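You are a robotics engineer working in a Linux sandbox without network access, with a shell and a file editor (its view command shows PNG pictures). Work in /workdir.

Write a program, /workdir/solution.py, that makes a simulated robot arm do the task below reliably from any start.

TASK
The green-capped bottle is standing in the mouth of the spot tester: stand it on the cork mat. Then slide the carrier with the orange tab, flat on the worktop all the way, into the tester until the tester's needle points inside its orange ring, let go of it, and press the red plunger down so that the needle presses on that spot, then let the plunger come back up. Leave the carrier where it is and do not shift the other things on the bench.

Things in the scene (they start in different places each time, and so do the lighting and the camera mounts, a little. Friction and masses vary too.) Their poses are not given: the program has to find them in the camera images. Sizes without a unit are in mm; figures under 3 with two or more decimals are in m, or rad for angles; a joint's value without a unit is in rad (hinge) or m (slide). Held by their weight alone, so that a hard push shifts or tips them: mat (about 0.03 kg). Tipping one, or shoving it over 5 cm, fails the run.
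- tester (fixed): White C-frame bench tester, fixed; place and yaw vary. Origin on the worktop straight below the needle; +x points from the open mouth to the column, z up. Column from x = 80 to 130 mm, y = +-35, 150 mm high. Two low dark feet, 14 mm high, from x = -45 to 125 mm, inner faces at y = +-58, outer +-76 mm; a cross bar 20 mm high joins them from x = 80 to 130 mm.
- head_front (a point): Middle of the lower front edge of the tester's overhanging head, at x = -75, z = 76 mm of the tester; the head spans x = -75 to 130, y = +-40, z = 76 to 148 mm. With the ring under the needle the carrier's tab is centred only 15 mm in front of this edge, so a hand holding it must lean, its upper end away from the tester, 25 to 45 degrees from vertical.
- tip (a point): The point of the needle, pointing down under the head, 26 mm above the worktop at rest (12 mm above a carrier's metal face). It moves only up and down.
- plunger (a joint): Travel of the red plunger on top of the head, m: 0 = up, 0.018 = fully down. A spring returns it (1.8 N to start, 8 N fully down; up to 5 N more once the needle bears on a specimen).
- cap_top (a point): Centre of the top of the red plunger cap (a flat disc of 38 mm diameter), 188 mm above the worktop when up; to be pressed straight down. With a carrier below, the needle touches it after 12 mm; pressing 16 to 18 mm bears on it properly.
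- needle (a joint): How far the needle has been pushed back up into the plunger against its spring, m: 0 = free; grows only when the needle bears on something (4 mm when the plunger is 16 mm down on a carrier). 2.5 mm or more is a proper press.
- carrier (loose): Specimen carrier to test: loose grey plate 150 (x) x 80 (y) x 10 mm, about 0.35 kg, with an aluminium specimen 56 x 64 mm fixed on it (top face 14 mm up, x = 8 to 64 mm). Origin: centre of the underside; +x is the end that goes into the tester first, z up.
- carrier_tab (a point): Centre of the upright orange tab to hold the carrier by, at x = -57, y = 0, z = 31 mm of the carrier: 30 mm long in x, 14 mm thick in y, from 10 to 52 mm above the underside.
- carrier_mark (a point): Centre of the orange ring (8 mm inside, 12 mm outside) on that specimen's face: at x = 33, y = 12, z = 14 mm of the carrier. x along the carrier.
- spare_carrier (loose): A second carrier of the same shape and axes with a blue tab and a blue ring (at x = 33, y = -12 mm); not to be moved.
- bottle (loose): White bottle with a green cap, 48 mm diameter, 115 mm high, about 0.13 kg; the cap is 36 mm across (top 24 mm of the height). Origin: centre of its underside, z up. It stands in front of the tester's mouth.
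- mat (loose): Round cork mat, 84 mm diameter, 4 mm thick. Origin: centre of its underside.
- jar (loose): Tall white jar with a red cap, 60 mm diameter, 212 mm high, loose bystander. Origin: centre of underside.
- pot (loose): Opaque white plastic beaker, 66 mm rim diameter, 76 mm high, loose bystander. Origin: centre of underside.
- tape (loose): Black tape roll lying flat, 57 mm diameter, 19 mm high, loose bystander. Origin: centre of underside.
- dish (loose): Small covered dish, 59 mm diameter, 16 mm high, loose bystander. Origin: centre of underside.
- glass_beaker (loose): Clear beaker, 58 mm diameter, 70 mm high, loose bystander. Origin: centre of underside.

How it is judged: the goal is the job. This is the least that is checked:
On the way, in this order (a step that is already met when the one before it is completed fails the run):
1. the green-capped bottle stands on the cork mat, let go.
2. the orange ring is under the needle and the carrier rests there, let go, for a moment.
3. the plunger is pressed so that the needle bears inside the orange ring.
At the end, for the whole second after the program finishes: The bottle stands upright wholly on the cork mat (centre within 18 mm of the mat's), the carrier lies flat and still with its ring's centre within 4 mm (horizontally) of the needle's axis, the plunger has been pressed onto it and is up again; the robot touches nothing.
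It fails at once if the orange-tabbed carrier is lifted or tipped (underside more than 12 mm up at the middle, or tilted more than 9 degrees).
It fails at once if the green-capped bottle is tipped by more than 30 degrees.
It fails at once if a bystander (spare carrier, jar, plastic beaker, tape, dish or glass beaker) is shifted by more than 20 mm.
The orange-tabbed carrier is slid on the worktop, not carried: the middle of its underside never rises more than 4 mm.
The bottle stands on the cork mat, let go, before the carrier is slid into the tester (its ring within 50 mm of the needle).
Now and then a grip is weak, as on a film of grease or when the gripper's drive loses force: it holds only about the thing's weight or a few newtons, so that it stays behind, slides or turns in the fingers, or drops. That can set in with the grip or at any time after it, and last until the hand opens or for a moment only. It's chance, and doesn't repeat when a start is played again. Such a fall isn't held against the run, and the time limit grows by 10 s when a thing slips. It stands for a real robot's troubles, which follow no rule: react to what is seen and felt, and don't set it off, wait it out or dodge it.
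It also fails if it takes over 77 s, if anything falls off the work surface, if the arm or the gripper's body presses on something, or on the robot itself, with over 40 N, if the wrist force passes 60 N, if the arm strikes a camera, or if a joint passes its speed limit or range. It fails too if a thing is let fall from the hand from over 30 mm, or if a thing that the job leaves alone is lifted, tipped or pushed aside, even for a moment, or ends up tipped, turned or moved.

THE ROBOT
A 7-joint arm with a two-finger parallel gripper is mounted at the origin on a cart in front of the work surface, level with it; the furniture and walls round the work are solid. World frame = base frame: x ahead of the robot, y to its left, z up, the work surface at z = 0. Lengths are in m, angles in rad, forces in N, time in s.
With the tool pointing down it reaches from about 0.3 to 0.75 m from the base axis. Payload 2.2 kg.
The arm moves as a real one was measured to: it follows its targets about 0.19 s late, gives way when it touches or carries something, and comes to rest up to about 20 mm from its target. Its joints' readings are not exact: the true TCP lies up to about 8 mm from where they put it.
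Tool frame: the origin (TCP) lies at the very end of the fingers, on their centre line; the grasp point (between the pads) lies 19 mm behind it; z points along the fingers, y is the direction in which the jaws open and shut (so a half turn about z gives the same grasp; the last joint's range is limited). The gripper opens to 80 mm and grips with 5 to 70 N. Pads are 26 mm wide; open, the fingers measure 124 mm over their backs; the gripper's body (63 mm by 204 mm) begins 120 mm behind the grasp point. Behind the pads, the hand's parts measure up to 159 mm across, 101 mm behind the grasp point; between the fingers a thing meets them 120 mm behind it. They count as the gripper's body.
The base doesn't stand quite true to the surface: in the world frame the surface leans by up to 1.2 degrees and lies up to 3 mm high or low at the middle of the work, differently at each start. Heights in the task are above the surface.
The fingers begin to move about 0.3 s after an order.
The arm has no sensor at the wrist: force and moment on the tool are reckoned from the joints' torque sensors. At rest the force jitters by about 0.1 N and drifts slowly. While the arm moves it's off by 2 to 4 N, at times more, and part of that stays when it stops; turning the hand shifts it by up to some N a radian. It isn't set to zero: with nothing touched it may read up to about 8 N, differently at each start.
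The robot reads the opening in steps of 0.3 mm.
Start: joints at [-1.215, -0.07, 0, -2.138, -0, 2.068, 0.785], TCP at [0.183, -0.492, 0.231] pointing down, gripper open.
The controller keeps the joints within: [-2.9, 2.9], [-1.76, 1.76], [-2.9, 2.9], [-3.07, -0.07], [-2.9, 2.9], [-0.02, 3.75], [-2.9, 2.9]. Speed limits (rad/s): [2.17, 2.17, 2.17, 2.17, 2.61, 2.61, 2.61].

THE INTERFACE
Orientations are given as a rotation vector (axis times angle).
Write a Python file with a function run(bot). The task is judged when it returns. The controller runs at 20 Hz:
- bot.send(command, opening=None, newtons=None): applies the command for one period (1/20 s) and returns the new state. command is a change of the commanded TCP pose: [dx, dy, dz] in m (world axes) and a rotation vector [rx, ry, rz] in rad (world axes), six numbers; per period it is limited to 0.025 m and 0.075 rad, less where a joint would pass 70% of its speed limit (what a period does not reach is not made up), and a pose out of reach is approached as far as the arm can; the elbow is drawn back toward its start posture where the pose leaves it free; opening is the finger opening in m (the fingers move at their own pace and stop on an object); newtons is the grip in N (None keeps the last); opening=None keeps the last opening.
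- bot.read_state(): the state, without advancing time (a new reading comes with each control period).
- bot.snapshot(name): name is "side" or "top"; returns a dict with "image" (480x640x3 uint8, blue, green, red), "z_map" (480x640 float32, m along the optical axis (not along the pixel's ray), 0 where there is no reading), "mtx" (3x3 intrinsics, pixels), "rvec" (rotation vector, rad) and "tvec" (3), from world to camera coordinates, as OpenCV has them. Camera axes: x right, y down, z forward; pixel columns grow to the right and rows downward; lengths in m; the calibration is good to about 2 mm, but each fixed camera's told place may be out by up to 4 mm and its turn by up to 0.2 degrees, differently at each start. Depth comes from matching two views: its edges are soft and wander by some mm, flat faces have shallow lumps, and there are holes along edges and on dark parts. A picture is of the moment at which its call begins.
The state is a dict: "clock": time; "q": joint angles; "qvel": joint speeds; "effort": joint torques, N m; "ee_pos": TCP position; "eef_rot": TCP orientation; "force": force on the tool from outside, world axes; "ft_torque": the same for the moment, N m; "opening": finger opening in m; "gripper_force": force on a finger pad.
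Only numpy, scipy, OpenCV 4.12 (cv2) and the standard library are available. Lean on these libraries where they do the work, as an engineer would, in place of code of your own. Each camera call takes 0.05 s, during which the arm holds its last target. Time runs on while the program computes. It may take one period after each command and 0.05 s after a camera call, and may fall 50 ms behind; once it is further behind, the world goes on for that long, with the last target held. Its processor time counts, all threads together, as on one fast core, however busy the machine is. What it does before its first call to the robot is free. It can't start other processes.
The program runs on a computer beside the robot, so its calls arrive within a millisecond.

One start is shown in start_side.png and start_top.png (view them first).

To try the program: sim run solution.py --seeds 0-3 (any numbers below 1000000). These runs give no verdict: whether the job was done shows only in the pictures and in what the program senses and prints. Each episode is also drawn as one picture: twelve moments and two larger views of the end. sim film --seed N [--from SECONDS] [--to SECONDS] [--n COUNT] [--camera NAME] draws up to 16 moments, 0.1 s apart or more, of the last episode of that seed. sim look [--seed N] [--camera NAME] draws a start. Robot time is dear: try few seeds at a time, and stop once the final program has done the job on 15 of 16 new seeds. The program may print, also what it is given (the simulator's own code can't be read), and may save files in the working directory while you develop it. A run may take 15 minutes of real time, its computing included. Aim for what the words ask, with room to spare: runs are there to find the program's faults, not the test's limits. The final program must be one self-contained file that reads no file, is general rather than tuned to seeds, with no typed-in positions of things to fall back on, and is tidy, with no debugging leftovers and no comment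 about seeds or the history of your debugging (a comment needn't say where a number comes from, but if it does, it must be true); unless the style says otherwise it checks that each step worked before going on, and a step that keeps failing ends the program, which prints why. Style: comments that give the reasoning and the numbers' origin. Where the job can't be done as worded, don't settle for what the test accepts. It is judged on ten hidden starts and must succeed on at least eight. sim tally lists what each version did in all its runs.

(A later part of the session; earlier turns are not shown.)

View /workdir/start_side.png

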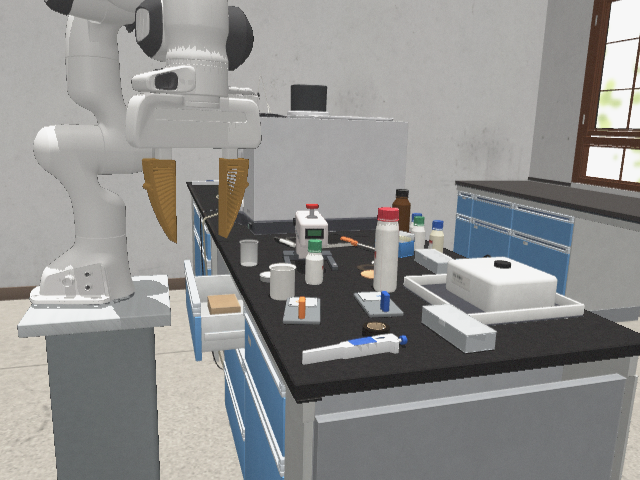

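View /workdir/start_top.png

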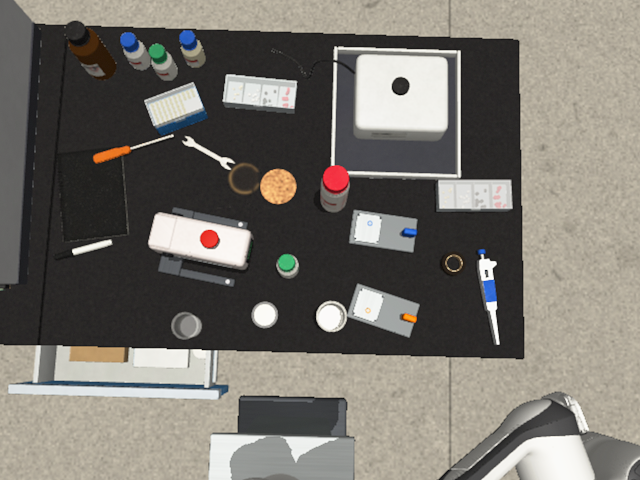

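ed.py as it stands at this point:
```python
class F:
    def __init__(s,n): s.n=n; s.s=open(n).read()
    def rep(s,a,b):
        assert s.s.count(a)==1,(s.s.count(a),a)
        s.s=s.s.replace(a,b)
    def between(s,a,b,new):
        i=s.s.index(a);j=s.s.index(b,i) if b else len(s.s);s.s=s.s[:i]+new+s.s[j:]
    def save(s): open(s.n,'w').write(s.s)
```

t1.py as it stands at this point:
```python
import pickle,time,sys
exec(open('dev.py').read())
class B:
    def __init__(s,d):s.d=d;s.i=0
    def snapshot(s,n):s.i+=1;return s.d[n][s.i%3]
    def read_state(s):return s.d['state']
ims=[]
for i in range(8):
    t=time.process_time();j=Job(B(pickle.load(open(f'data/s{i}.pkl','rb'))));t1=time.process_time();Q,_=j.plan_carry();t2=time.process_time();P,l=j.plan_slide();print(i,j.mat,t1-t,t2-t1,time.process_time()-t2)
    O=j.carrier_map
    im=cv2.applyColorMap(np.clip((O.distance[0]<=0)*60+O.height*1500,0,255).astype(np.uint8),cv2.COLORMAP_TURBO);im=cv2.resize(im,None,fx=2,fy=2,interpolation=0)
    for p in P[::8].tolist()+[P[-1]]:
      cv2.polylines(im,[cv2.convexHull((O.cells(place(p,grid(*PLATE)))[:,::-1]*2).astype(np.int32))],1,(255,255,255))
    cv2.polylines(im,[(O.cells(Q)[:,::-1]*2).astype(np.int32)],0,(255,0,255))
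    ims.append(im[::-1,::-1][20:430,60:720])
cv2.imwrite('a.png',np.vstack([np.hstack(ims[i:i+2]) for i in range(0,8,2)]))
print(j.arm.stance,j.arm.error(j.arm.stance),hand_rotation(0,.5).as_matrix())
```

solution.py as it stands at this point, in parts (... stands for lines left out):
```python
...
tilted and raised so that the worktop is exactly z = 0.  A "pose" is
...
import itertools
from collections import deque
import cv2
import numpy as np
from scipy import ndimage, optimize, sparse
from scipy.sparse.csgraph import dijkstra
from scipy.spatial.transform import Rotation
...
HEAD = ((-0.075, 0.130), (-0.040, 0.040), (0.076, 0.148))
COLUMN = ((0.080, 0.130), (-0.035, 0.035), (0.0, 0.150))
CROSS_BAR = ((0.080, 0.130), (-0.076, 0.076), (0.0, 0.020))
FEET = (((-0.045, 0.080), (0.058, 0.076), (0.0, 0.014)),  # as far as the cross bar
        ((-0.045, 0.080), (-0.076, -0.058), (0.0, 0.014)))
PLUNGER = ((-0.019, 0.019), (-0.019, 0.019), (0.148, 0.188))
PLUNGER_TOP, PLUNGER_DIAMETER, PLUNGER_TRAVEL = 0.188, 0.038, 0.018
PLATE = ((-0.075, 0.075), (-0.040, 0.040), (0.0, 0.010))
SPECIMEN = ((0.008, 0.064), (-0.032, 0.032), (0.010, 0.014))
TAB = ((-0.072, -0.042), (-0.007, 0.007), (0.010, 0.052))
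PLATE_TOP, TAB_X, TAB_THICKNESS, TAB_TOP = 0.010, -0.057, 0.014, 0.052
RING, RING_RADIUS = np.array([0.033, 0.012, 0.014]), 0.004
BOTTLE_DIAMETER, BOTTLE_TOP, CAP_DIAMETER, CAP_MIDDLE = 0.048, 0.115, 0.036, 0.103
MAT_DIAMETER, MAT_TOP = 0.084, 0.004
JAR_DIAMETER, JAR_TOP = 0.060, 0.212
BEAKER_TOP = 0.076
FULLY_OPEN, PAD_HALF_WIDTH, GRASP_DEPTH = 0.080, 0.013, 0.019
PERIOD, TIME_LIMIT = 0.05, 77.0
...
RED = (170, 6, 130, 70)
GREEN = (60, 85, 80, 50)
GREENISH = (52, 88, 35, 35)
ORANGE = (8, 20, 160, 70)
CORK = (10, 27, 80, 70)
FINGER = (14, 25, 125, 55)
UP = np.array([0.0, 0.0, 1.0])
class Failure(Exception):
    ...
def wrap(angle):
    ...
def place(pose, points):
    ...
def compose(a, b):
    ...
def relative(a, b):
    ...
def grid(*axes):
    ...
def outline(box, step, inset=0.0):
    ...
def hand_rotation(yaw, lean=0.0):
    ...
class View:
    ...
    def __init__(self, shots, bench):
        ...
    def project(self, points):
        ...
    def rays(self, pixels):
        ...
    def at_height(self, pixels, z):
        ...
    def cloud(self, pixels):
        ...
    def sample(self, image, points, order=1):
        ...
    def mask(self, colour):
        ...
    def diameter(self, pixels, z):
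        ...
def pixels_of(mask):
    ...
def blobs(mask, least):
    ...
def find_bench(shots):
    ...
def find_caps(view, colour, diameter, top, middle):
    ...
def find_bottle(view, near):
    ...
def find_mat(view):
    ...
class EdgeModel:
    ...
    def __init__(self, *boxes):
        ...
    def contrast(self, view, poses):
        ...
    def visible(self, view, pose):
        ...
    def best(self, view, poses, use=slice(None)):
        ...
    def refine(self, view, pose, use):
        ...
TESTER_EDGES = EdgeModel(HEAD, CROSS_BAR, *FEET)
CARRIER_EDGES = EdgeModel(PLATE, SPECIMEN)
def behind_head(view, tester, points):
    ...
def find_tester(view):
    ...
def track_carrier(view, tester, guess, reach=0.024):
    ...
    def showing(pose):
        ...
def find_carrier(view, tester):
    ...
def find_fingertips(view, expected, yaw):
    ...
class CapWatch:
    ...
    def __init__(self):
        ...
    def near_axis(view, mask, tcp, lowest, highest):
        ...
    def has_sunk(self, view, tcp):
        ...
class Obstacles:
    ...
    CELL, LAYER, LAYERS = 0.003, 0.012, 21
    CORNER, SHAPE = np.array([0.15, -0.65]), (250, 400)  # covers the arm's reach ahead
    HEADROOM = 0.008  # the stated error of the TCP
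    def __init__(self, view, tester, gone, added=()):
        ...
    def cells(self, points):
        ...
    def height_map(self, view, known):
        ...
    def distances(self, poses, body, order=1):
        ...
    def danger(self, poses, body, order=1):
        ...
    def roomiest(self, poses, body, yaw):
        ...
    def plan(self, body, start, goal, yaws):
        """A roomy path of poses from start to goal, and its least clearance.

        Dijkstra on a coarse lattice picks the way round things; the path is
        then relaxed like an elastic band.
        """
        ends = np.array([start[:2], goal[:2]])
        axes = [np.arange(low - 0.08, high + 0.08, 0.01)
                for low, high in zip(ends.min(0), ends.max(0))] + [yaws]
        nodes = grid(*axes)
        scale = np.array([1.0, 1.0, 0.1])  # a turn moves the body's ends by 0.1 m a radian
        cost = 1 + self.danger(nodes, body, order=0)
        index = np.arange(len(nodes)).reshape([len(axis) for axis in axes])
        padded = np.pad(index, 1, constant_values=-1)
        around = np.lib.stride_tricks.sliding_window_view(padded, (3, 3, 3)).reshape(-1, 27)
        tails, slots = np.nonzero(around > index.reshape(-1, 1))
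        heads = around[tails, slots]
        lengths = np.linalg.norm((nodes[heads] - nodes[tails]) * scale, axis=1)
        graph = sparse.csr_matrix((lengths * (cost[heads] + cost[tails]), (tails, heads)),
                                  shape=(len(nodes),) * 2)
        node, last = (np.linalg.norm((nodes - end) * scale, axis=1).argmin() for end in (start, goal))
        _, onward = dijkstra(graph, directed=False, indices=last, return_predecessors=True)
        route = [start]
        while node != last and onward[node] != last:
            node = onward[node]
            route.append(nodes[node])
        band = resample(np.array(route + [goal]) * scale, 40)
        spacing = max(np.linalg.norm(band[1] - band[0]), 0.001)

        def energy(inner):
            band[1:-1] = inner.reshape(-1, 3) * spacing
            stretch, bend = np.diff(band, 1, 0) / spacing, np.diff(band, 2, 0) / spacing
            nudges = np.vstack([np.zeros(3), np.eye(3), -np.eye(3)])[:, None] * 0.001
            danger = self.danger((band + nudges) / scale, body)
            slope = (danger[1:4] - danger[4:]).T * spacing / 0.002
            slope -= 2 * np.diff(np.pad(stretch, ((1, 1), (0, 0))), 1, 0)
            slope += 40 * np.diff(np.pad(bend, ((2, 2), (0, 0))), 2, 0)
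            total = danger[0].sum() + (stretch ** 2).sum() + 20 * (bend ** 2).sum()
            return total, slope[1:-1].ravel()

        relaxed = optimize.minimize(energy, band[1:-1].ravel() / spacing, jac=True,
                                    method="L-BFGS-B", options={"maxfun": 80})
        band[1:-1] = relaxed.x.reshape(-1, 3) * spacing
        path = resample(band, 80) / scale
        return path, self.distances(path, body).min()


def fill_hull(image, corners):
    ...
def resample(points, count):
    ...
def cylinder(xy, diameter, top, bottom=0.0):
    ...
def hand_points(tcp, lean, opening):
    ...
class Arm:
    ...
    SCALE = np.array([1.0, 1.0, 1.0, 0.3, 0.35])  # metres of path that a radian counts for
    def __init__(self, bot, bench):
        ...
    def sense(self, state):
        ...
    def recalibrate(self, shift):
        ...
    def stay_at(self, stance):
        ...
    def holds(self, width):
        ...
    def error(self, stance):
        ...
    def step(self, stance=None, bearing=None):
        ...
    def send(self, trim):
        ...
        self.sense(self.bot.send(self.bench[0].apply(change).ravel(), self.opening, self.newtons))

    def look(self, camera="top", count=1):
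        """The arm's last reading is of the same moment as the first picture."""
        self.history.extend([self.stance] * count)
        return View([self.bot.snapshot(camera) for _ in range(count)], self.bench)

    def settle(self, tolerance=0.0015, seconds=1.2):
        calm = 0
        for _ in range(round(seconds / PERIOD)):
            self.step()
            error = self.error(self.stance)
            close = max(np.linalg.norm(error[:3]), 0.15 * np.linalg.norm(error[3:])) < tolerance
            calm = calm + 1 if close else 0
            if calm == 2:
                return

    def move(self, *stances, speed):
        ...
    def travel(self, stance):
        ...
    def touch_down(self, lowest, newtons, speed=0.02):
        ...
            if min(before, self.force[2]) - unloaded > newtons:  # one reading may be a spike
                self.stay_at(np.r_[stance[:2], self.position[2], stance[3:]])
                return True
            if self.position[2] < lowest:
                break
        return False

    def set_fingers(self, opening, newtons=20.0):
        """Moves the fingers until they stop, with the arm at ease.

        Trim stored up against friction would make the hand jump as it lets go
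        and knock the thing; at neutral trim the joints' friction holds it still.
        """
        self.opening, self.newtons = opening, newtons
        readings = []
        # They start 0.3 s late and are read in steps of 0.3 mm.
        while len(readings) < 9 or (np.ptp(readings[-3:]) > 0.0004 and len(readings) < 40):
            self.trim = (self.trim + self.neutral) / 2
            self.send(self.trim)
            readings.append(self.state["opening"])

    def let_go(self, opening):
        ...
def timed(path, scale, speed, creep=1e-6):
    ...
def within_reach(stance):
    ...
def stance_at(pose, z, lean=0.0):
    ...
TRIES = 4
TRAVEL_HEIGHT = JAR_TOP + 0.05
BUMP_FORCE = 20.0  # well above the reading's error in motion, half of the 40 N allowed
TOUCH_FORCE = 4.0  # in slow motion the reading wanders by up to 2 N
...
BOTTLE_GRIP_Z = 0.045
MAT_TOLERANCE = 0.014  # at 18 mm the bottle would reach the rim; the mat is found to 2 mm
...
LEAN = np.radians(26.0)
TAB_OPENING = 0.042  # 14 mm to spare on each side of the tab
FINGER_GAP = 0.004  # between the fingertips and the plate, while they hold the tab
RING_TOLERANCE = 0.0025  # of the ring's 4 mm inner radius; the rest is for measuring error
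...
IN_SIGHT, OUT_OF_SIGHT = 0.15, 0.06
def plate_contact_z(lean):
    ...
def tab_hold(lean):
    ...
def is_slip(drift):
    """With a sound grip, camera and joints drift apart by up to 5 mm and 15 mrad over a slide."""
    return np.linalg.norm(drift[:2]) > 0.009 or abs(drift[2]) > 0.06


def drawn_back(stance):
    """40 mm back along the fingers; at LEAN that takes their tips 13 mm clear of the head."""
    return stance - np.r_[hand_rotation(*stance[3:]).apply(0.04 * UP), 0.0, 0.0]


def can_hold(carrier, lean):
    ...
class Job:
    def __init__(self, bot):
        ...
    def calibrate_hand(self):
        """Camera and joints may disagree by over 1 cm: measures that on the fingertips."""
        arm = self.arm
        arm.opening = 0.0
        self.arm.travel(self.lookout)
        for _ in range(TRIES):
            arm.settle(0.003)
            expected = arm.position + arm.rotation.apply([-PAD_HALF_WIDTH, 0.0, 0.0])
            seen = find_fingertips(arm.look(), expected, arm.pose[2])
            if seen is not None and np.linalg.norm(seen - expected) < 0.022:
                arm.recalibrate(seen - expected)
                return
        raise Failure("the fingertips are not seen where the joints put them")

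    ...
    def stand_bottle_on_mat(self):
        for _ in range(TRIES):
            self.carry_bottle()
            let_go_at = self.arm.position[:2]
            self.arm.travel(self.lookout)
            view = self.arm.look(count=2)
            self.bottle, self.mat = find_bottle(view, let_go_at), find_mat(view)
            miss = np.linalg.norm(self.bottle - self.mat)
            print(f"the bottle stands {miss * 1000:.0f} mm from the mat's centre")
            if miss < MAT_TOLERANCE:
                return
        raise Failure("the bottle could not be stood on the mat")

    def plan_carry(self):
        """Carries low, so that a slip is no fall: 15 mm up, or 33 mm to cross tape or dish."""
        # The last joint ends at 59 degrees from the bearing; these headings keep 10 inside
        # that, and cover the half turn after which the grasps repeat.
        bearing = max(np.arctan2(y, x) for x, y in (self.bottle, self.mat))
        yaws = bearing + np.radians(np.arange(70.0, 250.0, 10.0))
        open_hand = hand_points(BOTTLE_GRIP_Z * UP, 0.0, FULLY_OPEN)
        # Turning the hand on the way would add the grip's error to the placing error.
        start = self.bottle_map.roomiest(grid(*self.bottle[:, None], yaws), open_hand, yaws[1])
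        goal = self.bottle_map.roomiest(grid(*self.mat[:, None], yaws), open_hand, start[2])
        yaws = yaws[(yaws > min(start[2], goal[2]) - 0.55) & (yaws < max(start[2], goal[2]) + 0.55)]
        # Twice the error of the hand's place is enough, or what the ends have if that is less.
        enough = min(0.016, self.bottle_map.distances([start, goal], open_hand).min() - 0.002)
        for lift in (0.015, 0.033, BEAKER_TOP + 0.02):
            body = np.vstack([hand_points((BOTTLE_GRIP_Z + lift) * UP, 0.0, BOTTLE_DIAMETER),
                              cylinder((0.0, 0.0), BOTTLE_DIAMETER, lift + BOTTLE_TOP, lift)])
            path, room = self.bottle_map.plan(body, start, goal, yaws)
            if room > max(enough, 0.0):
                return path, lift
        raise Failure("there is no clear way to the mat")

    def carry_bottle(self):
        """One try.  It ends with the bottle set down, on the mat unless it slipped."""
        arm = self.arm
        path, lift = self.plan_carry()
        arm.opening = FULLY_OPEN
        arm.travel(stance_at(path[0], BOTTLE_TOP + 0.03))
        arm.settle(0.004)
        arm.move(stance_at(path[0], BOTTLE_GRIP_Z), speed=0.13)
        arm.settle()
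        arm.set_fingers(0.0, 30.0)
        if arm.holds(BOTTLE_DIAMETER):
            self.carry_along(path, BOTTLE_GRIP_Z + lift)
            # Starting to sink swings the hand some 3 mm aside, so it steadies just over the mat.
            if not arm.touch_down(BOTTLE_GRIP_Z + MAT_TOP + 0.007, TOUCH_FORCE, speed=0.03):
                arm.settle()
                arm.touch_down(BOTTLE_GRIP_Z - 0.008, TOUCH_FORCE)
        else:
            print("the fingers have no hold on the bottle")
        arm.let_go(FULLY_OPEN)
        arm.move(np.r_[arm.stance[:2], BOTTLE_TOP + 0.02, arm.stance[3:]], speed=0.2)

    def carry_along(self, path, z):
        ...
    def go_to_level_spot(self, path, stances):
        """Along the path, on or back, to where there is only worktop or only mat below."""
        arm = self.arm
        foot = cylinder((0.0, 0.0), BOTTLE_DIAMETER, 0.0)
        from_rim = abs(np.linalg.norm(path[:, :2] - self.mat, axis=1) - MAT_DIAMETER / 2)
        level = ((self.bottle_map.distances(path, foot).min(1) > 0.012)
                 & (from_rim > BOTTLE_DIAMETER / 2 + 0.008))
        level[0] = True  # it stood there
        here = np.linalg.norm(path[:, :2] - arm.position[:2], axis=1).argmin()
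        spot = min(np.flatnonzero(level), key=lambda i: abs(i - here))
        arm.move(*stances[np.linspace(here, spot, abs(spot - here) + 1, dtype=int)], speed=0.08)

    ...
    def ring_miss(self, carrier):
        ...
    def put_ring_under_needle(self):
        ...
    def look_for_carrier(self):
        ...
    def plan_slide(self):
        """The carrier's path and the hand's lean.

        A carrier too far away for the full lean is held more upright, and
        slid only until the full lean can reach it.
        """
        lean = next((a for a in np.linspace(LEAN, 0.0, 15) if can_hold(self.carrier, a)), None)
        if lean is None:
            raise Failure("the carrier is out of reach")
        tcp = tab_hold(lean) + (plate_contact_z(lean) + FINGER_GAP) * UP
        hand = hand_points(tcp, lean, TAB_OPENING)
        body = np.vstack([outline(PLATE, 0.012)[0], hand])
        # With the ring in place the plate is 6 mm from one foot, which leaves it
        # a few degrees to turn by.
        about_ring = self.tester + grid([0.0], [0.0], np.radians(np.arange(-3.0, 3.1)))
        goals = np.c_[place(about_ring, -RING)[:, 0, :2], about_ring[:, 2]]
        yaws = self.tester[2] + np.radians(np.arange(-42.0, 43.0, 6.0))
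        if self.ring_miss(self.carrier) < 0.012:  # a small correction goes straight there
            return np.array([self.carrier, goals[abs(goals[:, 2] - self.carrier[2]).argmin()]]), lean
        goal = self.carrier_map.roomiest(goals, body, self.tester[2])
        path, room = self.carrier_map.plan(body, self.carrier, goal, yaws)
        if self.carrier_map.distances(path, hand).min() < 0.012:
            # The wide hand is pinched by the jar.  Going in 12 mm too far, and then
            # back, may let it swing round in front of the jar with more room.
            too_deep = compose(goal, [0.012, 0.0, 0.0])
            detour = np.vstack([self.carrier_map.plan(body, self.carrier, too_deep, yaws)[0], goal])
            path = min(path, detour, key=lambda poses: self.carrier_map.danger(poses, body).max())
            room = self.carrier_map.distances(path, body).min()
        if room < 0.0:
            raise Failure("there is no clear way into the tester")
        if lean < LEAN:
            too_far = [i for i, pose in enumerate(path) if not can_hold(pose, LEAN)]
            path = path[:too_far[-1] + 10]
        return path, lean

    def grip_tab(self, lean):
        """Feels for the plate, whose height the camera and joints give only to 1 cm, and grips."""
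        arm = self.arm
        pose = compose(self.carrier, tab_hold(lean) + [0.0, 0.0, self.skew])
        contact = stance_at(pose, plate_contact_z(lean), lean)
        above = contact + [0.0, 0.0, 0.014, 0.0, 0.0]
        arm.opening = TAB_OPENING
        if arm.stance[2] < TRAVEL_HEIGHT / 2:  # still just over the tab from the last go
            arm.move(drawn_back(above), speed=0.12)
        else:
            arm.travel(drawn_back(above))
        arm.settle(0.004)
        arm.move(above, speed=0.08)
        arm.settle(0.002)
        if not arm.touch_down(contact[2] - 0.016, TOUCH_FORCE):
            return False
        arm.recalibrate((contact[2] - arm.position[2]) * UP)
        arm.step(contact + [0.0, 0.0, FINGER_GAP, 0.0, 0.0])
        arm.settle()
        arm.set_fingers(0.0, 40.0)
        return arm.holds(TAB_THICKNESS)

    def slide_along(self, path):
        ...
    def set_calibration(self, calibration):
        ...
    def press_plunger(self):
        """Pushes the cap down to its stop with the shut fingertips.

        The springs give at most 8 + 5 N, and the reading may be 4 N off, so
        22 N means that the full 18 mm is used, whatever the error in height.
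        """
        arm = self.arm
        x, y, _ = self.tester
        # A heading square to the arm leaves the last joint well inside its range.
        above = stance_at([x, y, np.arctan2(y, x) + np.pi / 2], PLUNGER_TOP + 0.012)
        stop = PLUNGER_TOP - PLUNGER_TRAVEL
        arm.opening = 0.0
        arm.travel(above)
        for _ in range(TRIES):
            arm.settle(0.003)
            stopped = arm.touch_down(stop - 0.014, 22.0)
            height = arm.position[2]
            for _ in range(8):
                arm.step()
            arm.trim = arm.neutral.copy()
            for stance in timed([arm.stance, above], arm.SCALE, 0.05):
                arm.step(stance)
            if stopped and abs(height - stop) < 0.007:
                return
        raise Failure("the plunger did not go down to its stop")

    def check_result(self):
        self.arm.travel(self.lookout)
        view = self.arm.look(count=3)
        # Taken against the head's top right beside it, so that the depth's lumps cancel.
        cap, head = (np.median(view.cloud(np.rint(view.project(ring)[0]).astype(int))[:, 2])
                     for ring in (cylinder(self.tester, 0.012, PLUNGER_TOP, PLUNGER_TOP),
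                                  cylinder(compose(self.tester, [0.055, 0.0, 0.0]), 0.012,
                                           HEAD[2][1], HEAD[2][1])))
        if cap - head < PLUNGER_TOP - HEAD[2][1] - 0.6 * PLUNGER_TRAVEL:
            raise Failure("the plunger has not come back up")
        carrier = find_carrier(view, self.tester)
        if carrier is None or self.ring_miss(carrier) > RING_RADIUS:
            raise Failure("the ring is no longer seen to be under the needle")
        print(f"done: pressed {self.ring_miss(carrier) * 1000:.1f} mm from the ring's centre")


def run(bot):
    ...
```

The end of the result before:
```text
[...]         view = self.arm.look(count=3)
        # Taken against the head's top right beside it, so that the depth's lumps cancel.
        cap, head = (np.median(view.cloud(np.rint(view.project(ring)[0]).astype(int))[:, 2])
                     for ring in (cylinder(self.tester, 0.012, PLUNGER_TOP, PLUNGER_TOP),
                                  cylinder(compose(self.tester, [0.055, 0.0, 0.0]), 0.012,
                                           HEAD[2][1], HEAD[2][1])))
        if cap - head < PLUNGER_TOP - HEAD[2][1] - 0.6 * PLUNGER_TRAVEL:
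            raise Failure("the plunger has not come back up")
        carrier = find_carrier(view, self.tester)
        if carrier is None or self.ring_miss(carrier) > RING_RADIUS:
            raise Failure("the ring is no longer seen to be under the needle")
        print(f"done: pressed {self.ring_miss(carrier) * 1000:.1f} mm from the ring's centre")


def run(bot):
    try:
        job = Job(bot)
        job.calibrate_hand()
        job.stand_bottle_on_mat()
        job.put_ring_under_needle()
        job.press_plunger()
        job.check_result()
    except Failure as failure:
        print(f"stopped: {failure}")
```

```bash
cd /workdir; python3 - <<'E'
from ed import F
f=F('dev.py')
f.rep("        if room < 0.0:\n            raise Failure(\"there is no clear way into","        # The map's smeared edges may overlap a carrier that starts close to something.\n        if room < min(0.0, self.carrier_map.distances(path[:1], body).min() - 0.001):\n            raise Failure(\"there is no clear way into")
f.rep("        arm.move(*stances[np.linspace(here, spot, abs(spot - here) + 1, dtype=int)], speed=0.08)","""        way = stances[np.linspace(here, spot, abs(spot - here) + 1, dtype=int)]
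        if not level[here]:
            # It may have come down on something: squeeze with all 70 N, and win back
            # the 14 mm that it had over the tape, rather than drag that along.
            arm.newtons = 70.0
            way = np.vstack([arm.stance, way]) + [0.0, 0.0, 0.014, 0.0, 0.0]
        arm.move(*way, speed=0.08)""")
f.rep("tips 13 mm clear","tips 12 mm clear")
f.rep("by up to 5 mm and 15 mrad over","by up to 6 mm and 30 mrad over")
f.rep('''"""Carries low, so that a slip is no fall: 15 mm up, or 33 mm to cross tape or dish."""''','''"""The bottle's path and how high to lift it: as little as will do, in case it drops.

        15 mm clears the mat, 33 mm the tape and the dish, 96 mm the beakers.
        """''')
f.rep("""        node, last = (np.linalg.norm((nodes - end) * scale, axis=1).argmin() for end in (start, goal))""","""        node, last = (np.linalg.norm((nodes - end) * scale, axis=1).argmin()
                      for end in (start, goal))""")
f.rep("""            return np.array([self.carrier, goals[abs(goals[:, 2] - self.carrier[2]).argmin()]]), lean""","""            least_turn = abs(goals[:, 2] - self.carrier[2]).argmin()
            return np.array([self.carrier, goals[least_turn]]), lean""")
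f.rep("        def energy(inner):\n",'''        def energy(inner):
            """Danger plus stretch plus bend, and its gradient; the bend's weight is by choice."""
''')
f.between("    def set_fingers","def timed",'''    def ease(self):
        """One period without feedback, with the trim going back to neutral.

        Trim stored up against friction would make the hand jump as it lets go
        and knock the thing; at neutral trim the joints' friction holds it still.
        """
        self.trim = (self.trim + self.neutral) / 2
        self.send(self.trim)

    def set_fingers(self, opening, newtons):
        """Moves the fingers until they stop."""
        self.opening, self.newtons = opening, newtons
        readings = []
        # They start 0.3 s late and are read in steps of 0.3 mm.
        while len(readings) < 9 or (np.ptp(readings[-3:]) > 0.0004 and len(readings) < 40):
            self.ease()
            readings.append(self.state["opening"])

    def let_go(self, opening):
        for _ in range(4):  # the arm eases before the fingers do
            self.ease()
        self.set_fingers(opening, self.newtons)


''')
f.rep("    def settle(self, tolerance=0.0015, seconds=1.2):\n",'''    def settle(self, tolerance=0.0015, seconds=1.2):
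        """Waits for the hand to reach its stance; a turn counts as at 0.15 m, a finger's length."""
''')
f.rep("arm.set_fingers(0.0, 30.0)","arm.set_fingers(0.0, 30.0)  # over 20 times its weight")
f.rep("arm.set_fingers(0.0, 40.0)","arm.set_fingers(0.0, 40.0)  # firm, as the short tab has to turn the whole plate")
f.rep("        self.arm.travel(self.lookout)\n        for _ in range(TRIES):\n            arm.settle(0.003)\n            expected","        arm.travel(self.lookout)\n        for _ in range(TRIES):\n            arm.settle(0.003)\n            expected")
f.rep("            for _ in range(8):\n","            for _ in range(8):  # lets the needle bear for 0.4 s\n")
f.rep("    def check_result(self):\n",'''    def check_result(self):
        """With the hand well away: the plunger is up again and the ring still in place."""
''')
f.save()
E
grep -v DBG dev.py > solution.py; awk 'length>100' solution.py; grep -n "LOG\|seed" solution.py; OMP_NUM_THREADS=1 python3 t1.py | grep -c slide; rm -f data/i5*; sim run solution.py --seeds 2000-2003;
```

```text
8
seed 2000: ran (49.93 s, 1.18 s of it while the program computed)
  peaks (forces smoothed over 0.04 s; joint_speed as a share of its limit): {'wrist_N': 25.74, 'joint_speed': 0.34}
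  printed:
    the bottle stands 11 mm from the mat's centre
    the ring lies 0.9 mm from the needle
    done: pressed 0.9 mm from the ring's centre
seed 2001: ran (49.57 s, 1.42 s of it while the program computed)
  peaks (forces smoothed over 0.04 s; joint_speed as a share of its limit): {'wrist_N': 26.5, 'joint_speed': 0.44}
  printed:
    the bottle stands 14 mm from the mat's centre
    the ring lies 2.1 mm from the needle
    done: pressed 2.1 mm from the ring's centre
seed 2002: ran (49.33 s, 1.28 s of it while the program computed)
  peaks (forces smoothed over 0.04 s; joint_speed as a share of its limit): {'wrist_N': 23.25, 'joint_speed': 0.3}
  printed:
    the bottle stands 11 mm from the mat's centre
    the ring lies 0.8 mm from the needle
    done: pressed 0.8 mm from the ring's centre
seed 2003: ran (51.55 s, 1.35 s of it while the program computed)
  peaks (forces smoothed over 0.04 s; joint_speed as a share of its limit): {'wrist_N': 25.46, 'joint_speed': 0.4}
  printed:
    the bottle stands 13 mm from the mat's centre
    the ring lies 1.8 mm from the needle
    done: pressed 1.8 mm from the ring's centre
seed 2000 drawn, picture: /workdir/pics/film_29_2000.png
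seed 2001 drawn, picture: /workdir/pics/film_29_2001.png
seed 2002 drawn, picture: /workdir/pics/film_29_2002.png
seed 2003 drawn, picture: /workdir/pics/film_29_2003.png
4 run
```

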